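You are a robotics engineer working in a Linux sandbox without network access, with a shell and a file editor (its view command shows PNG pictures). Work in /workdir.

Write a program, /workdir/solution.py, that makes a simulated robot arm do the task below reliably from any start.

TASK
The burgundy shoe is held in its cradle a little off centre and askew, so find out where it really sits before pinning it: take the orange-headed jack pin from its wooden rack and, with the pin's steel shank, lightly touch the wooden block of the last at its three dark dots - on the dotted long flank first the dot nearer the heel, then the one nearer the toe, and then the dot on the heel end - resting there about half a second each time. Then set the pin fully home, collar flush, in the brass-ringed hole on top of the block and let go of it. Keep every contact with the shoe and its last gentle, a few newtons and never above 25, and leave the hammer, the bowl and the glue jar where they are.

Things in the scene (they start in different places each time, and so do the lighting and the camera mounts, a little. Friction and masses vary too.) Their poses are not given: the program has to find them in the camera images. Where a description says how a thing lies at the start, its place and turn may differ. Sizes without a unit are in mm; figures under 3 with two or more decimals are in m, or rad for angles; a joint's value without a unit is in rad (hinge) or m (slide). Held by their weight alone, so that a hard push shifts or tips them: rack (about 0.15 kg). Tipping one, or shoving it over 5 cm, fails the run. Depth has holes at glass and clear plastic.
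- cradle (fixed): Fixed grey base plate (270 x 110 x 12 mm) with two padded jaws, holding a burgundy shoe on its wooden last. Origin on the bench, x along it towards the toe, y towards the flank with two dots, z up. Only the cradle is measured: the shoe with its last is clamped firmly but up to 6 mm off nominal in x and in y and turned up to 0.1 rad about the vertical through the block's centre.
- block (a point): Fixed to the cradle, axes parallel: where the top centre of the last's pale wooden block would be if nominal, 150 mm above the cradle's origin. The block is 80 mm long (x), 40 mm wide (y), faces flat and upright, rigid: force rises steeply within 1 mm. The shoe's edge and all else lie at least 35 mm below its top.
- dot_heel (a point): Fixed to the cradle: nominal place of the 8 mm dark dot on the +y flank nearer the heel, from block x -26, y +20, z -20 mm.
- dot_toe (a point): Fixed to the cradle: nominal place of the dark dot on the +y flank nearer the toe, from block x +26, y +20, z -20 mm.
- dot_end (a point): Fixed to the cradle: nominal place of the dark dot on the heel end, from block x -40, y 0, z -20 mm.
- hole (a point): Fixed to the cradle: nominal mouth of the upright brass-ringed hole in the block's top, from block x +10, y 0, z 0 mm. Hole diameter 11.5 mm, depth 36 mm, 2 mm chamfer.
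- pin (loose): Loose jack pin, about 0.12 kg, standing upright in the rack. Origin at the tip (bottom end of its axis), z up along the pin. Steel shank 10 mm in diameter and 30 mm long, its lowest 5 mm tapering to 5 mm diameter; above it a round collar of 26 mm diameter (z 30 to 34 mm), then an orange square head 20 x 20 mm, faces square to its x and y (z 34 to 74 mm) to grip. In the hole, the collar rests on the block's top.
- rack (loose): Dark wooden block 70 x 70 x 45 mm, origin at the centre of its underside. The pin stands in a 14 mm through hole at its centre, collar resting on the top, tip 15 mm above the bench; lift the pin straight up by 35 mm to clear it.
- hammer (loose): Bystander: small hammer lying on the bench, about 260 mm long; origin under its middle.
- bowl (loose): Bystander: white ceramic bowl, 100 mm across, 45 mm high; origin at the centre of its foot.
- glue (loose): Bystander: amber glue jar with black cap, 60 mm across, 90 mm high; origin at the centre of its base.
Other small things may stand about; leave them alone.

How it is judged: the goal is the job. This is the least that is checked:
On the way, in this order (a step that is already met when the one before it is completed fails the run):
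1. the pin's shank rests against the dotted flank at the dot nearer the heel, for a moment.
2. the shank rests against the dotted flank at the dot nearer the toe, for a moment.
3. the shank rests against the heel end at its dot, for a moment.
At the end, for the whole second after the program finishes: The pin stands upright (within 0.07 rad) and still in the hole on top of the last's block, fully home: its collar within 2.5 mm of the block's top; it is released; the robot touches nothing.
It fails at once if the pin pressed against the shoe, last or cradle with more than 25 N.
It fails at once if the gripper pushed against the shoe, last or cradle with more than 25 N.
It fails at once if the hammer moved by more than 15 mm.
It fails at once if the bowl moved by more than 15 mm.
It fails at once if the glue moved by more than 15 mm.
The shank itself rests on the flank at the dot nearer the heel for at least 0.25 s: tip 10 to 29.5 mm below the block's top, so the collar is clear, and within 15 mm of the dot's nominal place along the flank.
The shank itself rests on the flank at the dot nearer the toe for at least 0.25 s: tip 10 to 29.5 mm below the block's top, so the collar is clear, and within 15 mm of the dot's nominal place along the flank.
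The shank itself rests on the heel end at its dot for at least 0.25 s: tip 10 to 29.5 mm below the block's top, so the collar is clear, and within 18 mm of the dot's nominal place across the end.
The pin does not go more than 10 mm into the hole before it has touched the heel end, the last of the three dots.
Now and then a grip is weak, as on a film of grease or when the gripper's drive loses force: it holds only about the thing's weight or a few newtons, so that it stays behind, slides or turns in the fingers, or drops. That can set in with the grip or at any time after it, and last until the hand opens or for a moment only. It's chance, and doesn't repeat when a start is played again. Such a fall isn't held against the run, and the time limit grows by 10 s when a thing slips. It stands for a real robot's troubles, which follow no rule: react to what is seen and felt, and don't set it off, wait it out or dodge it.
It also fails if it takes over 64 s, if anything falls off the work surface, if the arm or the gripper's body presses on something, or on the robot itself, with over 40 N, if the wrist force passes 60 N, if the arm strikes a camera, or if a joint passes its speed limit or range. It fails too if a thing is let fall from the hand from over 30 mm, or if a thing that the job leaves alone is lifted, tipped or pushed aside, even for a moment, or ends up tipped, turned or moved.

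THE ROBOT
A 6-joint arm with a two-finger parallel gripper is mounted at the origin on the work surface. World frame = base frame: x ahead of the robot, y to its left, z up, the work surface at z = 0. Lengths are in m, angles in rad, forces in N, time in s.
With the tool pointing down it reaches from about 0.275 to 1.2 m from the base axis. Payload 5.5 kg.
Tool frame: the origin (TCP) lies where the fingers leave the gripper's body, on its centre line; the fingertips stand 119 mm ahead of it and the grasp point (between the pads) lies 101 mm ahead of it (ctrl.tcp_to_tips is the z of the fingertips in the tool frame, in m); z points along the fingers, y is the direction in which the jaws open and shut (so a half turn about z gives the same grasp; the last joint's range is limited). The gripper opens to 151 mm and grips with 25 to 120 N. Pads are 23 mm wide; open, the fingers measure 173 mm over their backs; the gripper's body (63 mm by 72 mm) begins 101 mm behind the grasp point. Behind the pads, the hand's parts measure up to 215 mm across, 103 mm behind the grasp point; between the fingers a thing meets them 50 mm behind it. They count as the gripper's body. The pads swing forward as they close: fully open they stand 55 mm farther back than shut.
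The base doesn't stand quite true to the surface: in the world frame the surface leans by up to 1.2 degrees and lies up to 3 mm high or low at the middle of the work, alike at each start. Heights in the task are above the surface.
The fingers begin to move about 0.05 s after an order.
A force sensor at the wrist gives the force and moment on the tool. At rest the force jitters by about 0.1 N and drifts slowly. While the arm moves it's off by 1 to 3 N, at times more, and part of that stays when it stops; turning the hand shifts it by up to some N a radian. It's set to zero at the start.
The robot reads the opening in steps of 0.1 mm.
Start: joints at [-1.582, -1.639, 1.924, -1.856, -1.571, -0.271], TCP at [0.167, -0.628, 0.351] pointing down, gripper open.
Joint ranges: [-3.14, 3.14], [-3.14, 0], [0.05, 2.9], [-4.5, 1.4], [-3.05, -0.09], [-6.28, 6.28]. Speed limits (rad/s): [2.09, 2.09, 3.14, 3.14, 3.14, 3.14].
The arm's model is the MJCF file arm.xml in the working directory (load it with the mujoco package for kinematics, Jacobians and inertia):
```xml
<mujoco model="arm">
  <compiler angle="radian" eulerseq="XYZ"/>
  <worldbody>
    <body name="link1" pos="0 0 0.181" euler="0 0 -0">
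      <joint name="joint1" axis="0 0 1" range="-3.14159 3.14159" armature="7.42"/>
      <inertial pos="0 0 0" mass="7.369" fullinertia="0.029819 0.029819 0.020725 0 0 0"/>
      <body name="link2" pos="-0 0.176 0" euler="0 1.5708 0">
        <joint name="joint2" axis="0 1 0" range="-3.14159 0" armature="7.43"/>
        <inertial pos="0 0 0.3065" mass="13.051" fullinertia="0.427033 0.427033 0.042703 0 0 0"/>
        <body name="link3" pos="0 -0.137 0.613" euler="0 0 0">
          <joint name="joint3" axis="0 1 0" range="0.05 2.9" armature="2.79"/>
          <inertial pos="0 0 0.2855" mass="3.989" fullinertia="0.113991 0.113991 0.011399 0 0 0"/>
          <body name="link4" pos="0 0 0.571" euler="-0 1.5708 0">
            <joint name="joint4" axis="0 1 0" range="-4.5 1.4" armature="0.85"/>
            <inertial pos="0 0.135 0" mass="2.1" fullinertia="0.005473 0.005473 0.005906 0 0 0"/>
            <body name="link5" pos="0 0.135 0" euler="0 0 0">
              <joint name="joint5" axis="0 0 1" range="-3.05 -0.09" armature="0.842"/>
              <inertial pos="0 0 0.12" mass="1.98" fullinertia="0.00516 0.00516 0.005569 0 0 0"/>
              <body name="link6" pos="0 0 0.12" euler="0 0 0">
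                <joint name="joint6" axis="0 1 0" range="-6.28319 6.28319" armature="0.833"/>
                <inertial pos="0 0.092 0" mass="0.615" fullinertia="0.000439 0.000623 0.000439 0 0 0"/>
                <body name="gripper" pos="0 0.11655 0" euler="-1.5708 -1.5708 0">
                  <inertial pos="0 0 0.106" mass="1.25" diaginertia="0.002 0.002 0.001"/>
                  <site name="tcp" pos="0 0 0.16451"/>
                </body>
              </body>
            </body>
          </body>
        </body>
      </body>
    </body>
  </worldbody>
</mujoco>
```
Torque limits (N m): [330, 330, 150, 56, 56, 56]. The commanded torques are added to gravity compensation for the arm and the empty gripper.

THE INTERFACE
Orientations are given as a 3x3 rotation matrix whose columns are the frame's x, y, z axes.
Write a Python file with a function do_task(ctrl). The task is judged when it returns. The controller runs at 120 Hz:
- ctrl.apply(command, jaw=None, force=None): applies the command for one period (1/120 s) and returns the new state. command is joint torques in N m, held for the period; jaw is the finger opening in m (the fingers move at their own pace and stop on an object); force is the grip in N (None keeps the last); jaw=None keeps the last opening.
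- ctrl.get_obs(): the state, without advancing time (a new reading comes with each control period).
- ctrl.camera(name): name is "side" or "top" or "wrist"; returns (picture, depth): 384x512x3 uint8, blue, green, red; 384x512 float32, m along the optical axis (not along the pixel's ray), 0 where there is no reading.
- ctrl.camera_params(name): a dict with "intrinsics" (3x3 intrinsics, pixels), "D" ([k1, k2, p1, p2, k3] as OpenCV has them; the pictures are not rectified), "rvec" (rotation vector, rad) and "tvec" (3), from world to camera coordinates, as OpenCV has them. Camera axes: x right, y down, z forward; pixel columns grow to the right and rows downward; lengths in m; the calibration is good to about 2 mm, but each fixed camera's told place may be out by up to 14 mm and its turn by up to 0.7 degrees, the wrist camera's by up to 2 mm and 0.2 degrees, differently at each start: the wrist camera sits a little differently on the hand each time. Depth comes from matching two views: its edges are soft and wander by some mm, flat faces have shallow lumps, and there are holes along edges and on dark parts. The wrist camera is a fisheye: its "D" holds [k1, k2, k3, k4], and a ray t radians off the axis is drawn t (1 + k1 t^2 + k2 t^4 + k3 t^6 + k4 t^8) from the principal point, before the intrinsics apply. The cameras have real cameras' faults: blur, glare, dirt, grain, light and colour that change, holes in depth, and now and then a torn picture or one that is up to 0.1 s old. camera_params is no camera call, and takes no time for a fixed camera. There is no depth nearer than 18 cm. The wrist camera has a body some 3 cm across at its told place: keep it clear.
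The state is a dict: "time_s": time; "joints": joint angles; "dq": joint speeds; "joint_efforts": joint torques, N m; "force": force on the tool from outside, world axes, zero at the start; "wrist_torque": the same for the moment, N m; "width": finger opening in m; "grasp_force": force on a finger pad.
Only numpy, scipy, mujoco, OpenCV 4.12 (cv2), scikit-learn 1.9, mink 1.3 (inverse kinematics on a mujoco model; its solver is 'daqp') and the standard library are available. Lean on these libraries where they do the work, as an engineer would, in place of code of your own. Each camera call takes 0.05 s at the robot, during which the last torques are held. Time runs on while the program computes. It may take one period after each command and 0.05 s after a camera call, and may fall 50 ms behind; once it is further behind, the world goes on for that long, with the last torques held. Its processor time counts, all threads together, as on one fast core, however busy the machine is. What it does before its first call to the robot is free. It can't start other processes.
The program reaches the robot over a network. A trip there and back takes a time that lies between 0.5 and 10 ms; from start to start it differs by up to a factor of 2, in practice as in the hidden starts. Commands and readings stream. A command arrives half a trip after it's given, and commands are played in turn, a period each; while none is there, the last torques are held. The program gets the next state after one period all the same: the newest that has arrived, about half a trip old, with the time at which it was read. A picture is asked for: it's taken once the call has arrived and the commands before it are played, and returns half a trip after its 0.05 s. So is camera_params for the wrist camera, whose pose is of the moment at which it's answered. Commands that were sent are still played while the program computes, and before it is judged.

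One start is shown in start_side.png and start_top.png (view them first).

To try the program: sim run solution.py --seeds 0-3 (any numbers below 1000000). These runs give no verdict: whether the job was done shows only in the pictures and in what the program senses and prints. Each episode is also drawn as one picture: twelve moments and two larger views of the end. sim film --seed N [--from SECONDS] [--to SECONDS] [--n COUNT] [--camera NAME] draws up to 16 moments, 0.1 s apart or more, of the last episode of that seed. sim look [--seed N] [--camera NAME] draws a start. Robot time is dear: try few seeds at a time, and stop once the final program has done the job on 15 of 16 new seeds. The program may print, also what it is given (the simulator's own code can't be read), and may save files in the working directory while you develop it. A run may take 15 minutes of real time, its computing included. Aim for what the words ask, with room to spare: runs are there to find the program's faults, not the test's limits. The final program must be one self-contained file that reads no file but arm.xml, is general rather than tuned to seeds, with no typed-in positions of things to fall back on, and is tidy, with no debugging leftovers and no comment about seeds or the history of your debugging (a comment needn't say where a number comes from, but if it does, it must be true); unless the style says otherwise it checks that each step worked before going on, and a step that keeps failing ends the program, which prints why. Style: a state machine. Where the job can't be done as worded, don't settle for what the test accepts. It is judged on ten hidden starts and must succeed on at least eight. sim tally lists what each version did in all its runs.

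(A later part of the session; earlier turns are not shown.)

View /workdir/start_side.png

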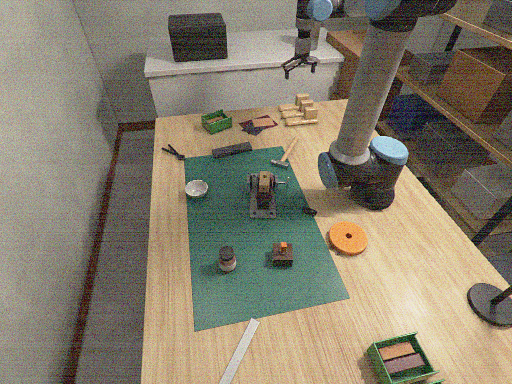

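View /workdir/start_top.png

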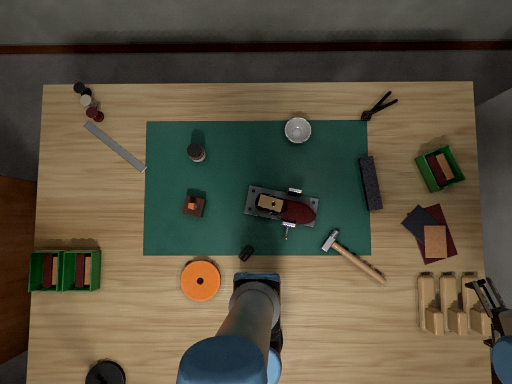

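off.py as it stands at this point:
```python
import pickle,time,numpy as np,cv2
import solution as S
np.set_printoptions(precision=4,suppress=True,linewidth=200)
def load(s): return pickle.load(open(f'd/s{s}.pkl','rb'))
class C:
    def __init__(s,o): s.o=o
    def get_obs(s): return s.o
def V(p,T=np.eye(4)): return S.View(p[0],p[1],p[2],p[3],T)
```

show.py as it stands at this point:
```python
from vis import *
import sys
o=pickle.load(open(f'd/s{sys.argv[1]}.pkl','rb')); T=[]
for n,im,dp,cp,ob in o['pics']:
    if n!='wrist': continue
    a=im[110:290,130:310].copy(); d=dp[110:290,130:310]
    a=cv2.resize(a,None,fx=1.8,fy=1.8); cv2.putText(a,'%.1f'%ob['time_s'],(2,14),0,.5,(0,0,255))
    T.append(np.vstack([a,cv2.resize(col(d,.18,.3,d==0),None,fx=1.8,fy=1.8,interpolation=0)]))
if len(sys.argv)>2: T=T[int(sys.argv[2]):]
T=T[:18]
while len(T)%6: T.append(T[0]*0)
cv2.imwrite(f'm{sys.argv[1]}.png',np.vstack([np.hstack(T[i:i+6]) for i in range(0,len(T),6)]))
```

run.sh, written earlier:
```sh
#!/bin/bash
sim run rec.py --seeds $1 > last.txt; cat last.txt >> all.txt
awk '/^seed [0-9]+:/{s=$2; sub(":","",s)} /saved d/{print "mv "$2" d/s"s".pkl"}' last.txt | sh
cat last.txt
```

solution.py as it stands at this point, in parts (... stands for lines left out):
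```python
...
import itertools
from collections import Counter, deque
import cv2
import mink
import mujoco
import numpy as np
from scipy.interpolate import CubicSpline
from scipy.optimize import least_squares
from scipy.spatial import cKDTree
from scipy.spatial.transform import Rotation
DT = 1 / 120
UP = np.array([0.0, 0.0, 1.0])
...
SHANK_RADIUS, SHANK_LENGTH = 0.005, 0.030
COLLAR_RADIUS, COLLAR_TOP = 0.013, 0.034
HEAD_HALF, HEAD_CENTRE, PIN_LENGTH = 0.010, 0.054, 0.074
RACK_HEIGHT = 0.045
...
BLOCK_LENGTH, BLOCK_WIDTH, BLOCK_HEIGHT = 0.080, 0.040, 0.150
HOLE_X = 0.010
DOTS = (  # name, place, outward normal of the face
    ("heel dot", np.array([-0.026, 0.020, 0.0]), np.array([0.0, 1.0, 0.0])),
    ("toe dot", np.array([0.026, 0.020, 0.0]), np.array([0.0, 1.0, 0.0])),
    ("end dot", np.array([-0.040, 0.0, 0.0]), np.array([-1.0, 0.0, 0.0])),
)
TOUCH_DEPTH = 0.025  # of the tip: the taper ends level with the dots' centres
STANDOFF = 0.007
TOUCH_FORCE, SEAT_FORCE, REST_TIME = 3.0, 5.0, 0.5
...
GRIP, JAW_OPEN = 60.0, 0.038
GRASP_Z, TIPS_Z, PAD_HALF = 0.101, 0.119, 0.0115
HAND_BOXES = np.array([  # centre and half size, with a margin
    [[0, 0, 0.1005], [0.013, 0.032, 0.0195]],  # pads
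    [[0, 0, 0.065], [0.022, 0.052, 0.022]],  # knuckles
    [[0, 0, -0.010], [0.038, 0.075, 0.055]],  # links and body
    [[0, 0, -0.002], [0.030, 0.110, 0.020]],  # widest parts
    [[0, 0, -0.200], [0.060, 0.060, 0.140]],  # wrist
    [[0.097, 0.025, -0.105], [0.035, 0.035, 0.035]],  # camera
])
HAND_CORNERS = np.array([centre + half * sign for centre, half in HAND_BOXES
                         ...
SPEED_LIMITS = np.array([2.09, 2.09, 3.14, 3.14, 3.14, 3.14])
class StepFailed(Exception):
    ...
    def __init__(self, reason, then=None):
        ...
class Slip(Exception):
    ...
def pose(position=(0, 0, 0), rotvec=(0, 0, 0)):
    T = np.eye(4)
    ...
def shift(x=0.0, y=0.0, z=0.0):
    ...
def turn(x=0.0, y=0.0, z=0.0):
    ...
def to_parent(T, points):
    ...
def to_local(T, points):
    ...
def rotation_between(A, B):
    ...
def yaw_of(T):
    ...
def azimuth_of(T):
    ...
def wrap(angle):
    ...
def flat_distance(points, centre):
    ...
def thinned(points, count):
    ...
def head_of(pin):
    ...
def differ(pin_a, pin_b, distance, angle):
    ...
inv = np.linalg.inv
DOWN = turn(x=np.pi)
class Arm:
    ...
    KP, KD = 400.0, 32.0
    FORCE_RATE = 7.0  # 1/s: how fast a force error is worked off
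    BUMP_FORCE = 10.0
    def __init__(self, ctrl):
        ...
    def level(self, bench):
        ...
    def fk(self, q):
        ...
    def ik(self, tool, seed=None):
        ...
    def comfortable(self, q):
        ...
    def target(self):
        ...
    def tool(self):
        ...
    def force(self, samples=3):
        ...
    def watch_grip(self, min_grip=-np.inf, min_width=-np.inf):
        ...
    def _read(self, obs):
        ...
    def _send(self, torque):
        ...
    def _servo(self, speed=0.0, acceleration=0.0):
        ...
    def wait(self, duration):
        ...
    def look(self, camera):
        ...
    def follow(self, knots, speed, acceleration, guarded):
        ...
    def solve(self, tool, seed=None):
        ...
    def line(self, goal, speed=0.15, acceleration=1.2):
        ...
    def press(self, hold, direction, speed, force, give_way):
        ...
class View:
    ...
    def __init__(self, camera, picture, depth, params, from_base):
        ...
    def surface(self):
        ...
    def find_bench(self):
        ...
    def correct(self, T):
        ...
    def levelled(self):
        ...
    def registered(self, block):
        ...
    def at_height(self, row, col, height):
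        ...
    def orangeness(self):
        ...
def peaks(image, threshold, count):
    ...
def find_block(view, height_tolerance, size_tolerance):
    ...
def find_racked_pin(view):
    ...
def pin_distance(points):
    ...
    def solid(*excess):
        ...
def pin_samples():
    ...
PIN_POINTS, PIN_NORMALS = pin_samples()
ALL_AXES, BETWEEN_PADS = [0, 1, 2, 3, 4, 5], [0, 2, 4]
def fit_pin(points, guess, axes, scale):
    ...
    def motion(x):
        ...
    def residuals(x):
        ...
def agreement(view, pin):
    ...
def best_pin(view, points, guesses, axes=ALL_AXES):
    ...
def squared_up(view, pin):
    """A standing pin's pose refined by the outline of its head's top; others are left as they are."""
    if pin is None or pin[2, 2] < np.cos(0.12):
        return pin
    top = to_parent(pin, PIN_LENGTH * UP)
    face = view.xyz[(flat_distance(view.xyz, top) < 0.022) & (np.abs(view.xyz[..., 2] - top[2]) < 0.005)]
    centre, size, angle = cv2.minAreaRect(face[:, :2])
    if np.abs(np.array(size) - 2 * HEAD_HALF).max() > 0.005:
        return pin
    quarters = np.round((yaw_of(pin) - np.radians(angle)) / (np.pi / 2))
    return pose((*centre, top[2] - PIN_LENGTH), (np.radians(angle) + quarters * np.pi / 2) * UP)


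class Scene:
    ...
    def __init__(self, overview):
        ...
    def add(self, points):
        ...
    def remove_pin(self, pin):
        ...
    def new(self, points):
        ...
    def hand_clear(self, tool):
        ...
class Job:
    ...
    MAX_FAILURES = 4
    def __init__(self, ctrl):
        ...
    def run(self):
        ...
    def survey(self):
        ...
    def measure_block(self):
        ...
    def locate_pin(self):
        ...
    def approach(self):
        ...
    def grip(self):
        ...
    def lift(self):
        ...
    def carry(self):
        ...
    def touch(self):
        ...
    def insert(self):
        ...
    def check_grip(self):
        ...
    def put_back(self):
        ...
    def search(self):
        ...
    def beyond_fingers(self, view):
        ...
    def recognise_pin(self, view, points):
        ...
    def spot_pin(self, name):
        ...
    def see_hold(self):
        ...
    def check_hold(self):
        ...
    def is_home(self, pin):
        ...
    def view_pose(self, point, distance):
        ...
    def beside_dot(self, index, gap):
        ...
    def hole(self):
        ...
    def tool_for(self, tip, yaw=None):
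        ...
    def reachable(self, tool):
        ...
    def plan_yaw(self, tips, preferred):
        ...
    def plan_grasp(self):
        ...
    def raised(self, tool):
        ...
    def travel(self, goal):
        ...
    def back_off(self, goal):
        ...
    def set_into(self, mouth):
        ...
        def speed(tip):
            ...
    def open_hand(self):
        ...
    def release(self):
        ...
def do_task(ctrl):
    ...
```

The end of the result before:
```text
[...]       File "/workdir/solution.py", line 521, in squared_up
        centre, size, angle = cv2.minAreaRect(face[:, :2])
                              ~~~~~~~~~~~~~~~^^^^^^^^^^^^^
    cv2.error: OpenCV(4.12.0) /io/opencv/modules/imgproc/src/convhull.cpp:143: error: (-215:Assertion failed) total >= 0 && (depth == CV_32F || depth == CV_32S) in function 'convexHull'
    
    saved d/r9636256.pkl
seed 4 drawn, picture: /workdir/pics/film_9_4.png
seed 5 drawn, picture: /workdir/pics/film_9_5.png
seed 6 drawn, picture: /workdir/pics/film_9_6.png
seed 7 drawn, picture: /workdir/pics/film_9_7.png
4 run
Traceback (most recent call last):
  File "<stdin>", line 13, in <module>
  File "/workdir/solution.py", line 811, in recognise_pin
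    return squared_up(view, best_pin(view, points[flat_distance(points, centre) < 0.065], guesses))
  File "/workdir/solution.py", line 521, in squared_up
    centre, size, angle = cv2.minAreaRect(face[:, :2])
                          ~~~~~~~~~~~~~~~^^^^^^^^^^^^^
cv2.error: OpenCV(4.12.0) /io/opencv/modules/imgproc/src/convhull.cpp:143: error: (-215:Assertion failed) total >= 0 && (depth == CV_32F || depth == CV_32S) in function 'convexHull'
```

```bash
cd /workdir; wc -l solution.py; sed -i 's/cv2.minAreaRect(face\[:, :2\])/cv2.minAreaRect(face[:, :2].astype("f4"))/' solution.py
cat > t1.py <<'E'
from off import *
import sys
for s in range(8):
    o=load(s); P=o['pics']
    for i in (0,1):
        t=time.time(); v=V(P[i]).levelled()
        try: b=S.find_block(v,.016,.025); print(s,P[i][0],b[:3,3],S.yaw_of(b),S.find_racked_pin(v),time.time()-t)
        except Exception as e: print(s,i,repr(e))
    job=S.Job(C(P[0][4])); arm=job.arm
    v=V(P[2]); arm.level(v.find_bench()); v=V(P[2],arm.from_base); job.block=S.find_block(v,.006,.007)
    job.spot=S.find_racked_pin(V(P[0]).levelled()); job.floor=.045
    print(arm.ik(job.view_pose(job.block[:3,3],.16)),v.xyz.dtype)
    for i in (4,5)[:len(P)-4]:
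        arm._read(P[i][4]); t=time.time(); v=V(P[i],arm.from_base); pts=job.beyond_fingers(v); pin=job.recognise_pin(v,pts); print(' pin',S.head_of(pin),pin[:3,2],S.yaw_of(pin)%(np.pi/2),S.agreement(v,pin),time.time()-t)
    t=time.time(); job.scene=S.Scene(V(P[0]).levelled().registered(job.block)); job.scene.add(pts); job.scene.remove_pin(pin); job.pin=pin; print(time.time()-t)
    print(job.plan_grasp()[:3,2:].T,time.time()-t)
E
python t1.py
```

```text
994 solution.py
0 top [ 0.5181 -0.1565  0.1464] -1.7839618657153462 [0.4907 0.176  0.085 ] 0.18633174896240234
0 1 StepFailed("the last's block is not to be seen")
[-0.7836 -1.8351  2.1524 -1.8748 -1.5757 -2.1358] float32
 pin [0.4817 0.173  0.0678] [0. 0. 1.] 0.3714191928769868 1.0 0.12367582321166992
 pin [0.483  0.1749 0.0677] [0. 0. 1.] 0.43850322205067405 1.0 0.12571144104003906
0.03507399559020996
[[-0.     0.    -1.   ]
 [-0.     0.     0.156]] 0.054646968841552734
1 top [0.4194 0.0756 0.1471] -1.2955212606561624 [0.367  0.3143 0.085 ] 0.10463404655456543
1 side [0.422  0.0484 0.1485] -1.3329545863592889 [0.3704 0.2795 0.085 ] 0.13669562339782715
[-0.4806 -2.0434  2.2771 -1.7931 -1.5715 -2.3445] float32
 pin [0.377  0.2916 0.0688] [0. 0. 1.] 0.10080997664569291 1.0 0.14511656761169434
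 pin [0.3772 0.291  0.0688] [0. 0. 1.] 0.0991359801634963 1.0 0.12998533248901367
0.024810791015625
[[ 0.     0.    -1.   ]
 [ 0.     0.     0.156]] 0.03785872459411621
2 top [ 0.6045 -0.0179  0.1485] -1.8799519119397807 [0.5307 0.2981 0.085 ] 0.0866086483001709
2 1 StepFailed("the last's block is not to be seen")
[-0.4802 -1.7782  2.1153 -1.8976 -1.5699 -1.7808] float32
 pin [0.5202 0.2875 0.0685] [0. 0. 1.] 0.05104340629278736 1.0 0.12058210372924805
 pin [0.5208 0.2876 0.0687] [0. 0. 1.] 1.5652130095695456 1.0 0.14318513870239258
0.03524065017700195
[[ 0.     0.    -1.   ]
 [ 0.     0.     0.156]] 0.05535697937011719
3 top [0.5171 0.0295 0.1467] -1.548391629000224 [0.4763 0.3683 0.085 ] 0.11307501792907715
3 side [0.519  0.0384 0.1469] -1.6286652193856643 [0.4798 0.3761 0.085 ] 0.12134933471679688
[-0.4328 -1.8936  2.1918 -1.8565 -1.5715 -2.0343] float32
 pin [0.4788 0.3769 0.0687] [0. 0. 1.] 0.030228301499106866 1.0 0.10140442848205566
 pin [0.4794 0.3774 0.0688] [0. 0. 1.] 0.003559137426201114 0.9602688710478471 0.12577056884765625
0.02797722816467285
[[-0.     0.    -1.   ]
 [ 0.     0.     0.156]] 0.040296316146850586
4 top [ 0.659  -0.0138  0.1481] -1.742402704272442 [0.5407 0.3083 0.085 ] 0.08162117004394531
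4 side [ 0.6671 -0.0225  0.1487] -1.7433226932710095 [0.5404 0.2957 0.085 ] 0.11644911766052246
[-0.4118 -1.6227  1.9849 -1.9202 -1.5708 -1.8287] float32
 pin [0.547  0.3011 0.0683] [0. 0. 1.] 0.632568669501616 0.9199918060656963 0.11134600639343262
0.0327761173248291
[[ 0.     0.    -1.   ]
 [ 0.    -0.     0.156]] 0.05520296096801758
5 top [0.537  0.0828 0.1475] -1.7176598072167333 [0.4159 0.3087 0.085 ] 0.10053563117980957
5 side [0.5373 0.0787 0.1487] -1.655780060866252 [0.4066 0.2958 0.085 ] 0.11688566207885742
[-0.3317 -1.8758  2.1826 -1.8667 -1.5685 -1.7742] float32
 pin [0.4157 0.3054 0.0684] [0. 0. 1.] 0.4017288955592877 1.0 0.11507534980773926
0.03472089767456055
[[ 0.     0.    -1.   ]
 [-0.     0.     0.156]] 0.05552387237548828
6 top [ 0.4784 -0.0848  0.1472] -1.618042269271502 [0.4135 0.2479 0.085 ] 0.10587430000305176
6 side [ 0.4846 -0.0763  0.1477] -1.5577733639943818 [0.4177 0.2609 0.085 ] 0.1342024803161621
[-0.6945 -1.9211  2.2084 -1.8466 -1.5743 -2.2299] float32
 pin [0.4177 0.2501 0.0688] [0. 0. 1.] 1.2958573016514596 1.0 0.12124156951904297
0.03211259841918945
[[ 0.     0.    -1.   ]
 [ 0.     0.     0.156]] 0.05160379409790039
7 top [ 0.4791 -0.1012  0.1467] -1.8610830161424057 [0.4576 0.1588 0.085 ] 0.11165618896484375
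7 1 StepFailed("the last's block is not to be seen")
[-0.7444 -1.9561  2.2315 -1.8363 -1.5747 -2.0766] float32
 pin [0.4585 0.1598 0.069 ] [0. 0. 1.] 1.3942195586168822 1.0 0.11271834373474121
0.035265207290649414
[[ 0.     0.    -1.   ]
 [-0.     0.     0.156]] 0.054997920989990234
```

```bash
cd /workdir; ./run.sh 4-9
```

```text
seed 4: ran (30.97 s, 0.62 s of it while the program computed)
  peaks (forces smoothed over 0.04 s; joint_speed as a share of its limit): {'wrist_N': 7.55, 'joint_speed': 0.59}
  printed:
      9.1 s  lift: the pin did not come along firmly
     16.0 s  lift: the pin did not come along firmly
     22.6 s  lift: the pin did not come along firmly
     29.4 s  lift: the pin did not come along firmly
    giving up: 'lift' keeps failing (the pin did not come along firmly)
    saved d/r14642779.pkl
seed 5: ran (29.59 s, 0.78 s of it while the program computed)
  peaks (forces smoothed over 0.04 s; joint_speed as a share of its limit): {'wrist_N': 9.07, 'joint_speed': 0.61}
  printed:
      8.8 s  lift: the pin did not come along firmly
     15.1 s  lift: the pin did not come along firmly
     21.5 s  lift: the pin did not come along firmly
     28.0 s  lift: the pin did not come along firmly
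    giving up: 'lift' keeps failing (the pin did not come along firmly)
    saved d/r14469468.pkl
seed 6: ran (25.32 s, 0.69 s of it while the program computed)
  peaks (forces smoothed over 0.04 s; joint_speed as a share of its limit): {'wrist_N': 12.08, 'joint_speed': 0.65}
  printed:
      8.8 s  lift: the pin did not come along firmly
     15.2 s  lift: bumped into something
     17.5 s  lift: the pin did not come along firmly
     23.7 s  lift: the pin did not come along firmly
    giving up: 'lift' keeps failing (the pin did not come along firmly)
    saved d/r15136819.pkl
seed 7: ran (31.82 s, 0.66 s of it while the program computed)
  peaks (forces smoothed over 0.04 s; joint_speed as a share of its limit): {'wrist_N': 8.86, 'joint_speed': 0.65}
  printed:
      8.5 s  lift: the pin did not come along firmly
     14.8 s  lift: bumped into something
     19.6 s  touched the heel dot with 2.8 N, -0.6 mm from where it was seen
     22.1 s  touched the toe dot with 2.9 N, -1.5 mm from where it was seen
     24.7 s  touched the end dot with 2.8 N, +2.0 mm from where it was seen
     30.1 s  the pin is home
    saved d/r11315871.pkl
seed 8: ran (38.3 s, 0.6 s of it while the program computed)
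  peaks (forces smoothed over 0.04 s; joint_speed as a share of its limit): {'wrist_N': 9.89, 'joint_speed': 0.65}
  printed:
      8.8 s  lift: the pin did not come along firmly
     15.2 s  lift: the pin did not come along firmly
     21.7 s  lift: bumped into something
     26.2 s  touched the heel dot with 2.9 N, -0.8 mm from where it was seen
     28.6 s  touched the toe dot with 2.8 N, -1.0 mm from where it was seen
     31.2 s  touched the end dot with 2.8 N, +2.3 mm from where it was seen
     36.7 s  the pin is home
    saved d/r11750328.pkl
seed 9: ran (29.01 s, 0.67 s of it while the program computed)
  peaks (forces smoothed over 0.04 s; joint_speed as a share of its limit): {'wrist_N': 9.24, 'joint_speed': 0.65}
  printed:
      8.7 s  lift: the pin did not come along firmly
     14.9 s  lift: the pin did not come along firmly
     21.2 s  lift: the pin did not come along firmly
     27.4 s  lift: the pin did not come along firmly
    giving up: 'lift' keeps failing (the pin did not come along firmly)
    saved d/r2710643.pkl
seed 4 drawn, picture: /workdir/pics/film_15_4.png
seed 5 drawn, picture: /workdir/pics/film_15_5.png
seed 6 drawn, picture: /workdir/pics/film_15_6.png
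seed 7 drawn, picture: /workdir/pics/film_15_7.png
seed 8 drawn, picture: /workdir/pics/film_15_8.png
seed 9 drawn, picture: /workdir/pics/film_15_9.png
6 run
```

```bash
cd /workdir; python show.py 5; python - <<'E'
from off import *
for s,a,b in ((5,7.3,9),(7,13.6,15.6)):
    o=load(s); P=o['pics']; job=S.Job(C(P[0][4])); arm=job.arm
    v=V(P[2]); arm.level(v.find_bench())
    for ob,t,j in o['log'][::4]:
        if a<ob['time_s']<b: print(round(ob['time_s'],2),arm.fk(ob['joints'])[:3,3],ob['force'].round(1),round(ob['width'],4),round(ob['grasp_force'],1))
    job.hold=S.shift(z=.156)@S.DOWN
    for p in P[6:8]:
        arm._read(p[4]); arm.look=lambda n:V(p,arm.from_base); h=job.see_hold(); print(p[4]['time_s'],h)
E
```

View /workdir/m5.png

```text
7.33 [0.4186 0.3082 0.1824] [ 0.6 -1.3 -1. ] 0.0181 59.6
7.36 [0.4186 0.3082 0.1818] [ 0.7 -1.2 -1.1] 0.0181 59.6
7.39 [0.4186 0.3082 0.1811] [ 1.  -1.7 -1.5] 0.0181 59.6
7.42 [0.4186 0.3082 0.1803] [ 0.5 -1.4 -1.4] 0.0181 59.6
7.46 [0.4186 0.3081 0.1795] [ 0.6 -1.4 -1.5] 0.0181 59.6
7.49 [0.4186 0.3082 0.1785] [ 1.  -1.  -1.4] 0.0181 59.6
7.53 [0.4186 0.3081 0.1776] [ 0.5 -1.3 -1.2] 0.0181 59.6
7.56 [0.4186 0.3081 0.1766] [ 0.7 -1.1 -1.4] 0.0181 59.6
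7.59 [0.4186 0.3081 0.1756] [ 0.7 -1.4 -1.7] 0.0181 59.6
7.62 [0.4186 0.3081 0.1746] [ 0.6 -1.4 -1.8] 0.0181 59.6
7.66 [0.4186 0.3081 0.1737] [ 0.5 -1.1 -1.6] 0.0181 59.6
7.69 [0.4186 0.3082 0.1729] [ 0.4 -1.3 -1.7] 0.0181 59.6
7.72 [0.4186 0.3082 0.1721] [ 0.5 -1.2 -2. ] 0.0181 59.6
7.76 [0.4186 0.3082 0.1714] [ 0.6 -1.1 -1.9] 0.0181 59.6
7.79 [0.4186 0.3082 0.1709] [ 0.4 -1.1 -1.5] 0.0181 59.6
7.83 [0.4186 0.3082 0.1704] [ 0.3 -1.3 -0.6] 0.0181 59.7
7.86 [0.4188 0.3082 0.1703] [-0.3 -1.5  5. ] 0.0181 60.6
7.89 [0.419  0.3083 0.1704] [ 0.3 -1.2  2. ] 0.0181 60.3
7.92 [0.419  0.3083 0.1704] [-0.3 -1.6  3.1] 0.0181 60.2
7.96 [0.4191 0.3083 0.1704] [-0.8 -1.6  3.6] 0.0181 60.2
7.99 [0.4191 0.3083 0.1704] [-0.4 -1.4  3.1] 0.0181 60.2
8.03 [0.4191 0.3083 0.1704] [-0.2 -1.3  2.8] 0.0181 60.2
8.06 [0.4191 0.3083 0.1704] [-0.2 -1.5  3.2] 0.0181 60.2
8.09 [0.419  0.3082 0.1702] [ 0.5 -1.2  0.1] 0.022 0.0
8.12 [0.4189 0.3082 0.1701] [ 0.5 -1.2 -0.2] 0.0271 0.0
8.16 [0.4189 0.3082 0.17  ] [ 0.5 -1.   0.2] 0.0324 0.0
8.19 [0.4189 0.3082 0.17  ] [ 0.5 -1.1  0.1] 0.0371 0.0
8.22 [0.4189 0.3082 0.17  ] [ 0.5 -1.1 -0.8] 0.0379 0.0
8.26 [0.4189 0.3082 0.1705] [ 0.7 -0.9 -1.6] 0.0379 0.0
8.29 [0.4189 0.3083 0.1719] [ 0.8 -1.1 -2. ] 0.0379 0.0
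8.32 [0.419  0.3083 0.1745] [ 0.7 -0.8 -2. ] 0.0379 0.0
8.36 [0.4191 0.3084 0.1783] [ 1.1 -1.1 -1.9] 0.0379 0.0
8.39 [0.4193 0.3084 0.1833] [ 0.6 -1.3 -2.1] 0.0379 0.0
8.43 [0.4194 0.3085 0.1891] [ 0.7 -1.4 -2.1] 0.0379 0.0
8.46 [0.4196 0.3086 0.1955] [ 0.9 -0.8 -0.9] 0.0379 0.0
8.49 [0.4198 0.3087 0.2021] [ 0.6 -0.9 -0. ] 0.0379 0.0
8.53 [0.42   0.3087 0.2086] [ 0.3 -1.   0.2] 0.0379 0.0
8.56 [0.4202 0.3088 0.2147] [ 1.4 -0.2  1.1] 0.0379 0.0
8.59 [0.4203 0.3089 0.2199] [ 1.1 -0.4  1.9] 0.0379 0.0
8.62 [0.4204 0.3089 0.2241] [ 0.8 -0.8  2. ] 0.0379 0.0
8.66 [0.4205 0.3089 0.2271] [ 0.8 -1.   2. ] 0.0379 0.0
8.69 [0.4205 0.309  0.2289] [ 1.  -1.4  1.5] 0.0379 0.0
8.72 [0.4205 0.309  0.2297] [ 1.  -1.1  0.9] 0.0379 0.0
8.76 [0.4205 0.3089 0.2298] [ 0.7 -1.2  0.2] 0.0379 0.0
8.79 [0.4204 0.3089 0.2298] [ 0.6 -1.3 -1. ] 0.0379 0.0
8.82 [0.4204 0.3089 0.2303] [ 0.6 -1.  -1.8] 0.0379 0.0
8.86 [0.4204 0.3089 0.232 ] [ 0.5 -1.2 -2.4] 0.0379 0.0
8.89 [0.4204 0.3089 0.2349] [ 0.7 -1.1 -2.1] 0.0379 0.0
8.93 [0.4205 0.3089 0.2391] [ 0.8 -0.9 -1.7] 0.0379 0.0
8.96 [0.4205 0.3089 0.2446] [ 0.6 -0.8 -1.2] 0.0379 0.0
8.99 [0.4205 0.309  0.2509] [ 0.2 -1.5 -0.9] 0.0379 0.0
6.725 None
6.975 None
13.61 [0.4589 0.159  0.1767] [-1.1 -0.2 -1.7] 0.0181 59.7
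13.64 [0.4589 0.159  0.1757] [-1.1 -0.3 -1.5] 0.0181 59.7
13.68 [0.4589 0.159  0.1748] [-1.  -0.5 -1.6] 0.0181 59.7
13.71 [0.4589 0.159  0.1739] [-1.2 -0.3 -1.6] 0.0181 59.7
13.74 [0.4589 0.159  0.1731] [-1.1 -0.5 -1.7] 0.0181 59.7
13.78 [0.4589 0.159  0.1724] [-1.1 -0.2 -1.6] 0.0181 59.7
13.81 [0.4589 0.159  0.1719] [-1.1 -0.3 -1.5] 0.0181 59.7
13.84 [0.4589 0.159  0.1714] [-1.3 -0.3 -1.6] 0.0181 59.7
13.88 [0.4591 0.159  0.1713] [-3.2 -0.   7.3] 0.0181 61.2
13.91 [0.4593 0.159  0.1713] [-0.9 -0.2 -0.6] 0.0181 59.8
13.94 [0.4593 0.159  0.1714] [-1.2 -0.2 -1.2] 0.0181 59.7
13.97 [0.4592 0.159  0.1713] [-0.9 -0.2  0.1] 0.0181 59.8
14.01 [0.4592 0.159  0.1714] [-1.1 -0.3 -1.4] 0.0181 59.7
14.04 [0.4591 0.159  0.1714] [-1.1 -0.4 -1.6] 0.0181 59.7
14.07 [0.4591 0.159  0.1716] [-1.2 -0.5 -1.8] 0.0181 59.7
14.11 [0.459  0.159  0.1719] [-1.1 -0.3 -1.9] 0.0181 59.7
14.14 [0.459  0.159  0.1724] [-1.2 -0.4 -1.6] 0.0181 59.7
14.18 [0.459 0.159 0.173] [-1.3 -0.5 -1.6] 0.0181 59.7
14.21 [0.459  0.159  0.1738] [-1.5 -0.4 -1.5] 0.0181 59.7
14.24 [0.459  0.159  0.1746] [-1.5 -0.3 -1.5] 0.0181 59.7
14.28 [0.459  0.159  0.1755] [-1.4 -0.2 -1.4] 0.0181 59.7
14.31 [0.459  0.159  0.1764] [-1.2 -0.1 -1.6] 0.0181 59.7
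14.34 [0.459  0.159  0.1774] [-1.1 -0.5 -1.7] 0.0181 59.7
14.38 [0.459  0.159  0.1784] [-1.  -0.3 -1.7] 0.0181 59.7
14.41 [0.459  0.159  0.1794] [-0.9 -0.2 -1.6] 0.0181 59.7
14.44 [0.459  0.159  0.1804] [-0.9 -0.4 -1.5] 0.0181 59.7
14.47 [0.459  0.159  0.1812] [-1.1 -0.3 -1.4] 0.0181 59.7
14.51 [0.459 0.159 0.182] [-1.1 -0.3 -1.4] 0.0181 59.7
14.54 [0.459  0.159  0.1827] [-1.  -0.3 -1.4] 0.0181 59.7
14.57 [0.459  0.159  0.1833] [-1.2 -0.2 -1.4] 0.0181 59.7
14.61 [0.459  0.159  0.1838] [-1.2 -0.4 -1.6] 0.0181 59.7
14.64 [0.4589 0.159  0.1841] [-1.2 -0.2 -1.6] 0.0181 59.7
14.68 [0.4589 0.159  0.1843] [-1.3 -0.4 -1.4] 0.0181 59.7
14.71 [0.4589 0.159  0.1845] [-1.3 -0.4 -1.5] 0.0181 59.7
14.74 [0.4589 0.159  0.1845] [-1.3 -0.3 -1.6] 0.0181 59.7
14.78 [0.459  0.159  0.1846] [-1.1 -0.3 -1.5] 0.0181 59.7
14.81 [0.4589 0.159  0.1846] [-1.2 -0.2 -3.3] 0.0181 59.7
14.84 [0.4589 0.159  0.1855] [-0.8 -0.3 -4.3] 0.0181 59.7
14.88 [0.4589 0.159  0.1878] [-1.1 -0.  -3.1] 0.0181 59.7
14.91 [0.459  0.159  0.1911] [-1.  -0.1 -0.8] 0.0181 59.7
14.94 [0.459  0.159  0.1945] [-1.1 -0.4  0.6] 0.0181 59.7
14.97 [0.4591 0.159  0.1971] [-1.1 -0.7  1.2] 0.0181 59.7
15.01 [0.4591 0.159  0.1985] [-1.  -0.3  0.9] 0.0181 59.7
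15.04 [0.459  0.159  0.1986] [-1.1 -0.3 -0.8] 0.0181 59.7
15.07 [0.459  0.159  0.1985] [-1.1 -0.1 -1.5] 0.0181 59.7
15.11 [0.4589 0.159  0.1985] [-1.2 -0.3 -1.5] 0.0181 59.7
15.14 [0.4589 0.159  0.1985] [-1.1 -0.2 -1.7] 0.0181 59.7
15.18 [0.4589 0.1589 0.1985] [-1.  -0.2 -1.6] 0.0181 59.7
15.33 [0.4591 0.1589 0.199 ] [-1.  -0.2 -1. ] 0.0181 59.7
15.37 [0.4591 0.1589 0.1989] [-0.9 -0.3 -1.1] 0.0181 59.7
15.4 [0.459  0.1589 0.1988] [-1.2 -0.1 -1.4] 0.0181 59.7
15.49 [0.4588 0.159  0.1982] [-1.1 -0.2 -2.8] 0.0181 59.7
15.53 [0.4588 0.159  0.1985] [-1.4 -0.2 -3.2] 0.0181 59.7
15.56 [0.4588 0.159  0.1998] [-1.3 -0.3 -3.4] 0.0181 59.7
15.59 [0.4589 0.159  0.2023] [-1.7 -0.4 -3.5] 0.0181 59.7
6.4833 None
6.7417 None
```

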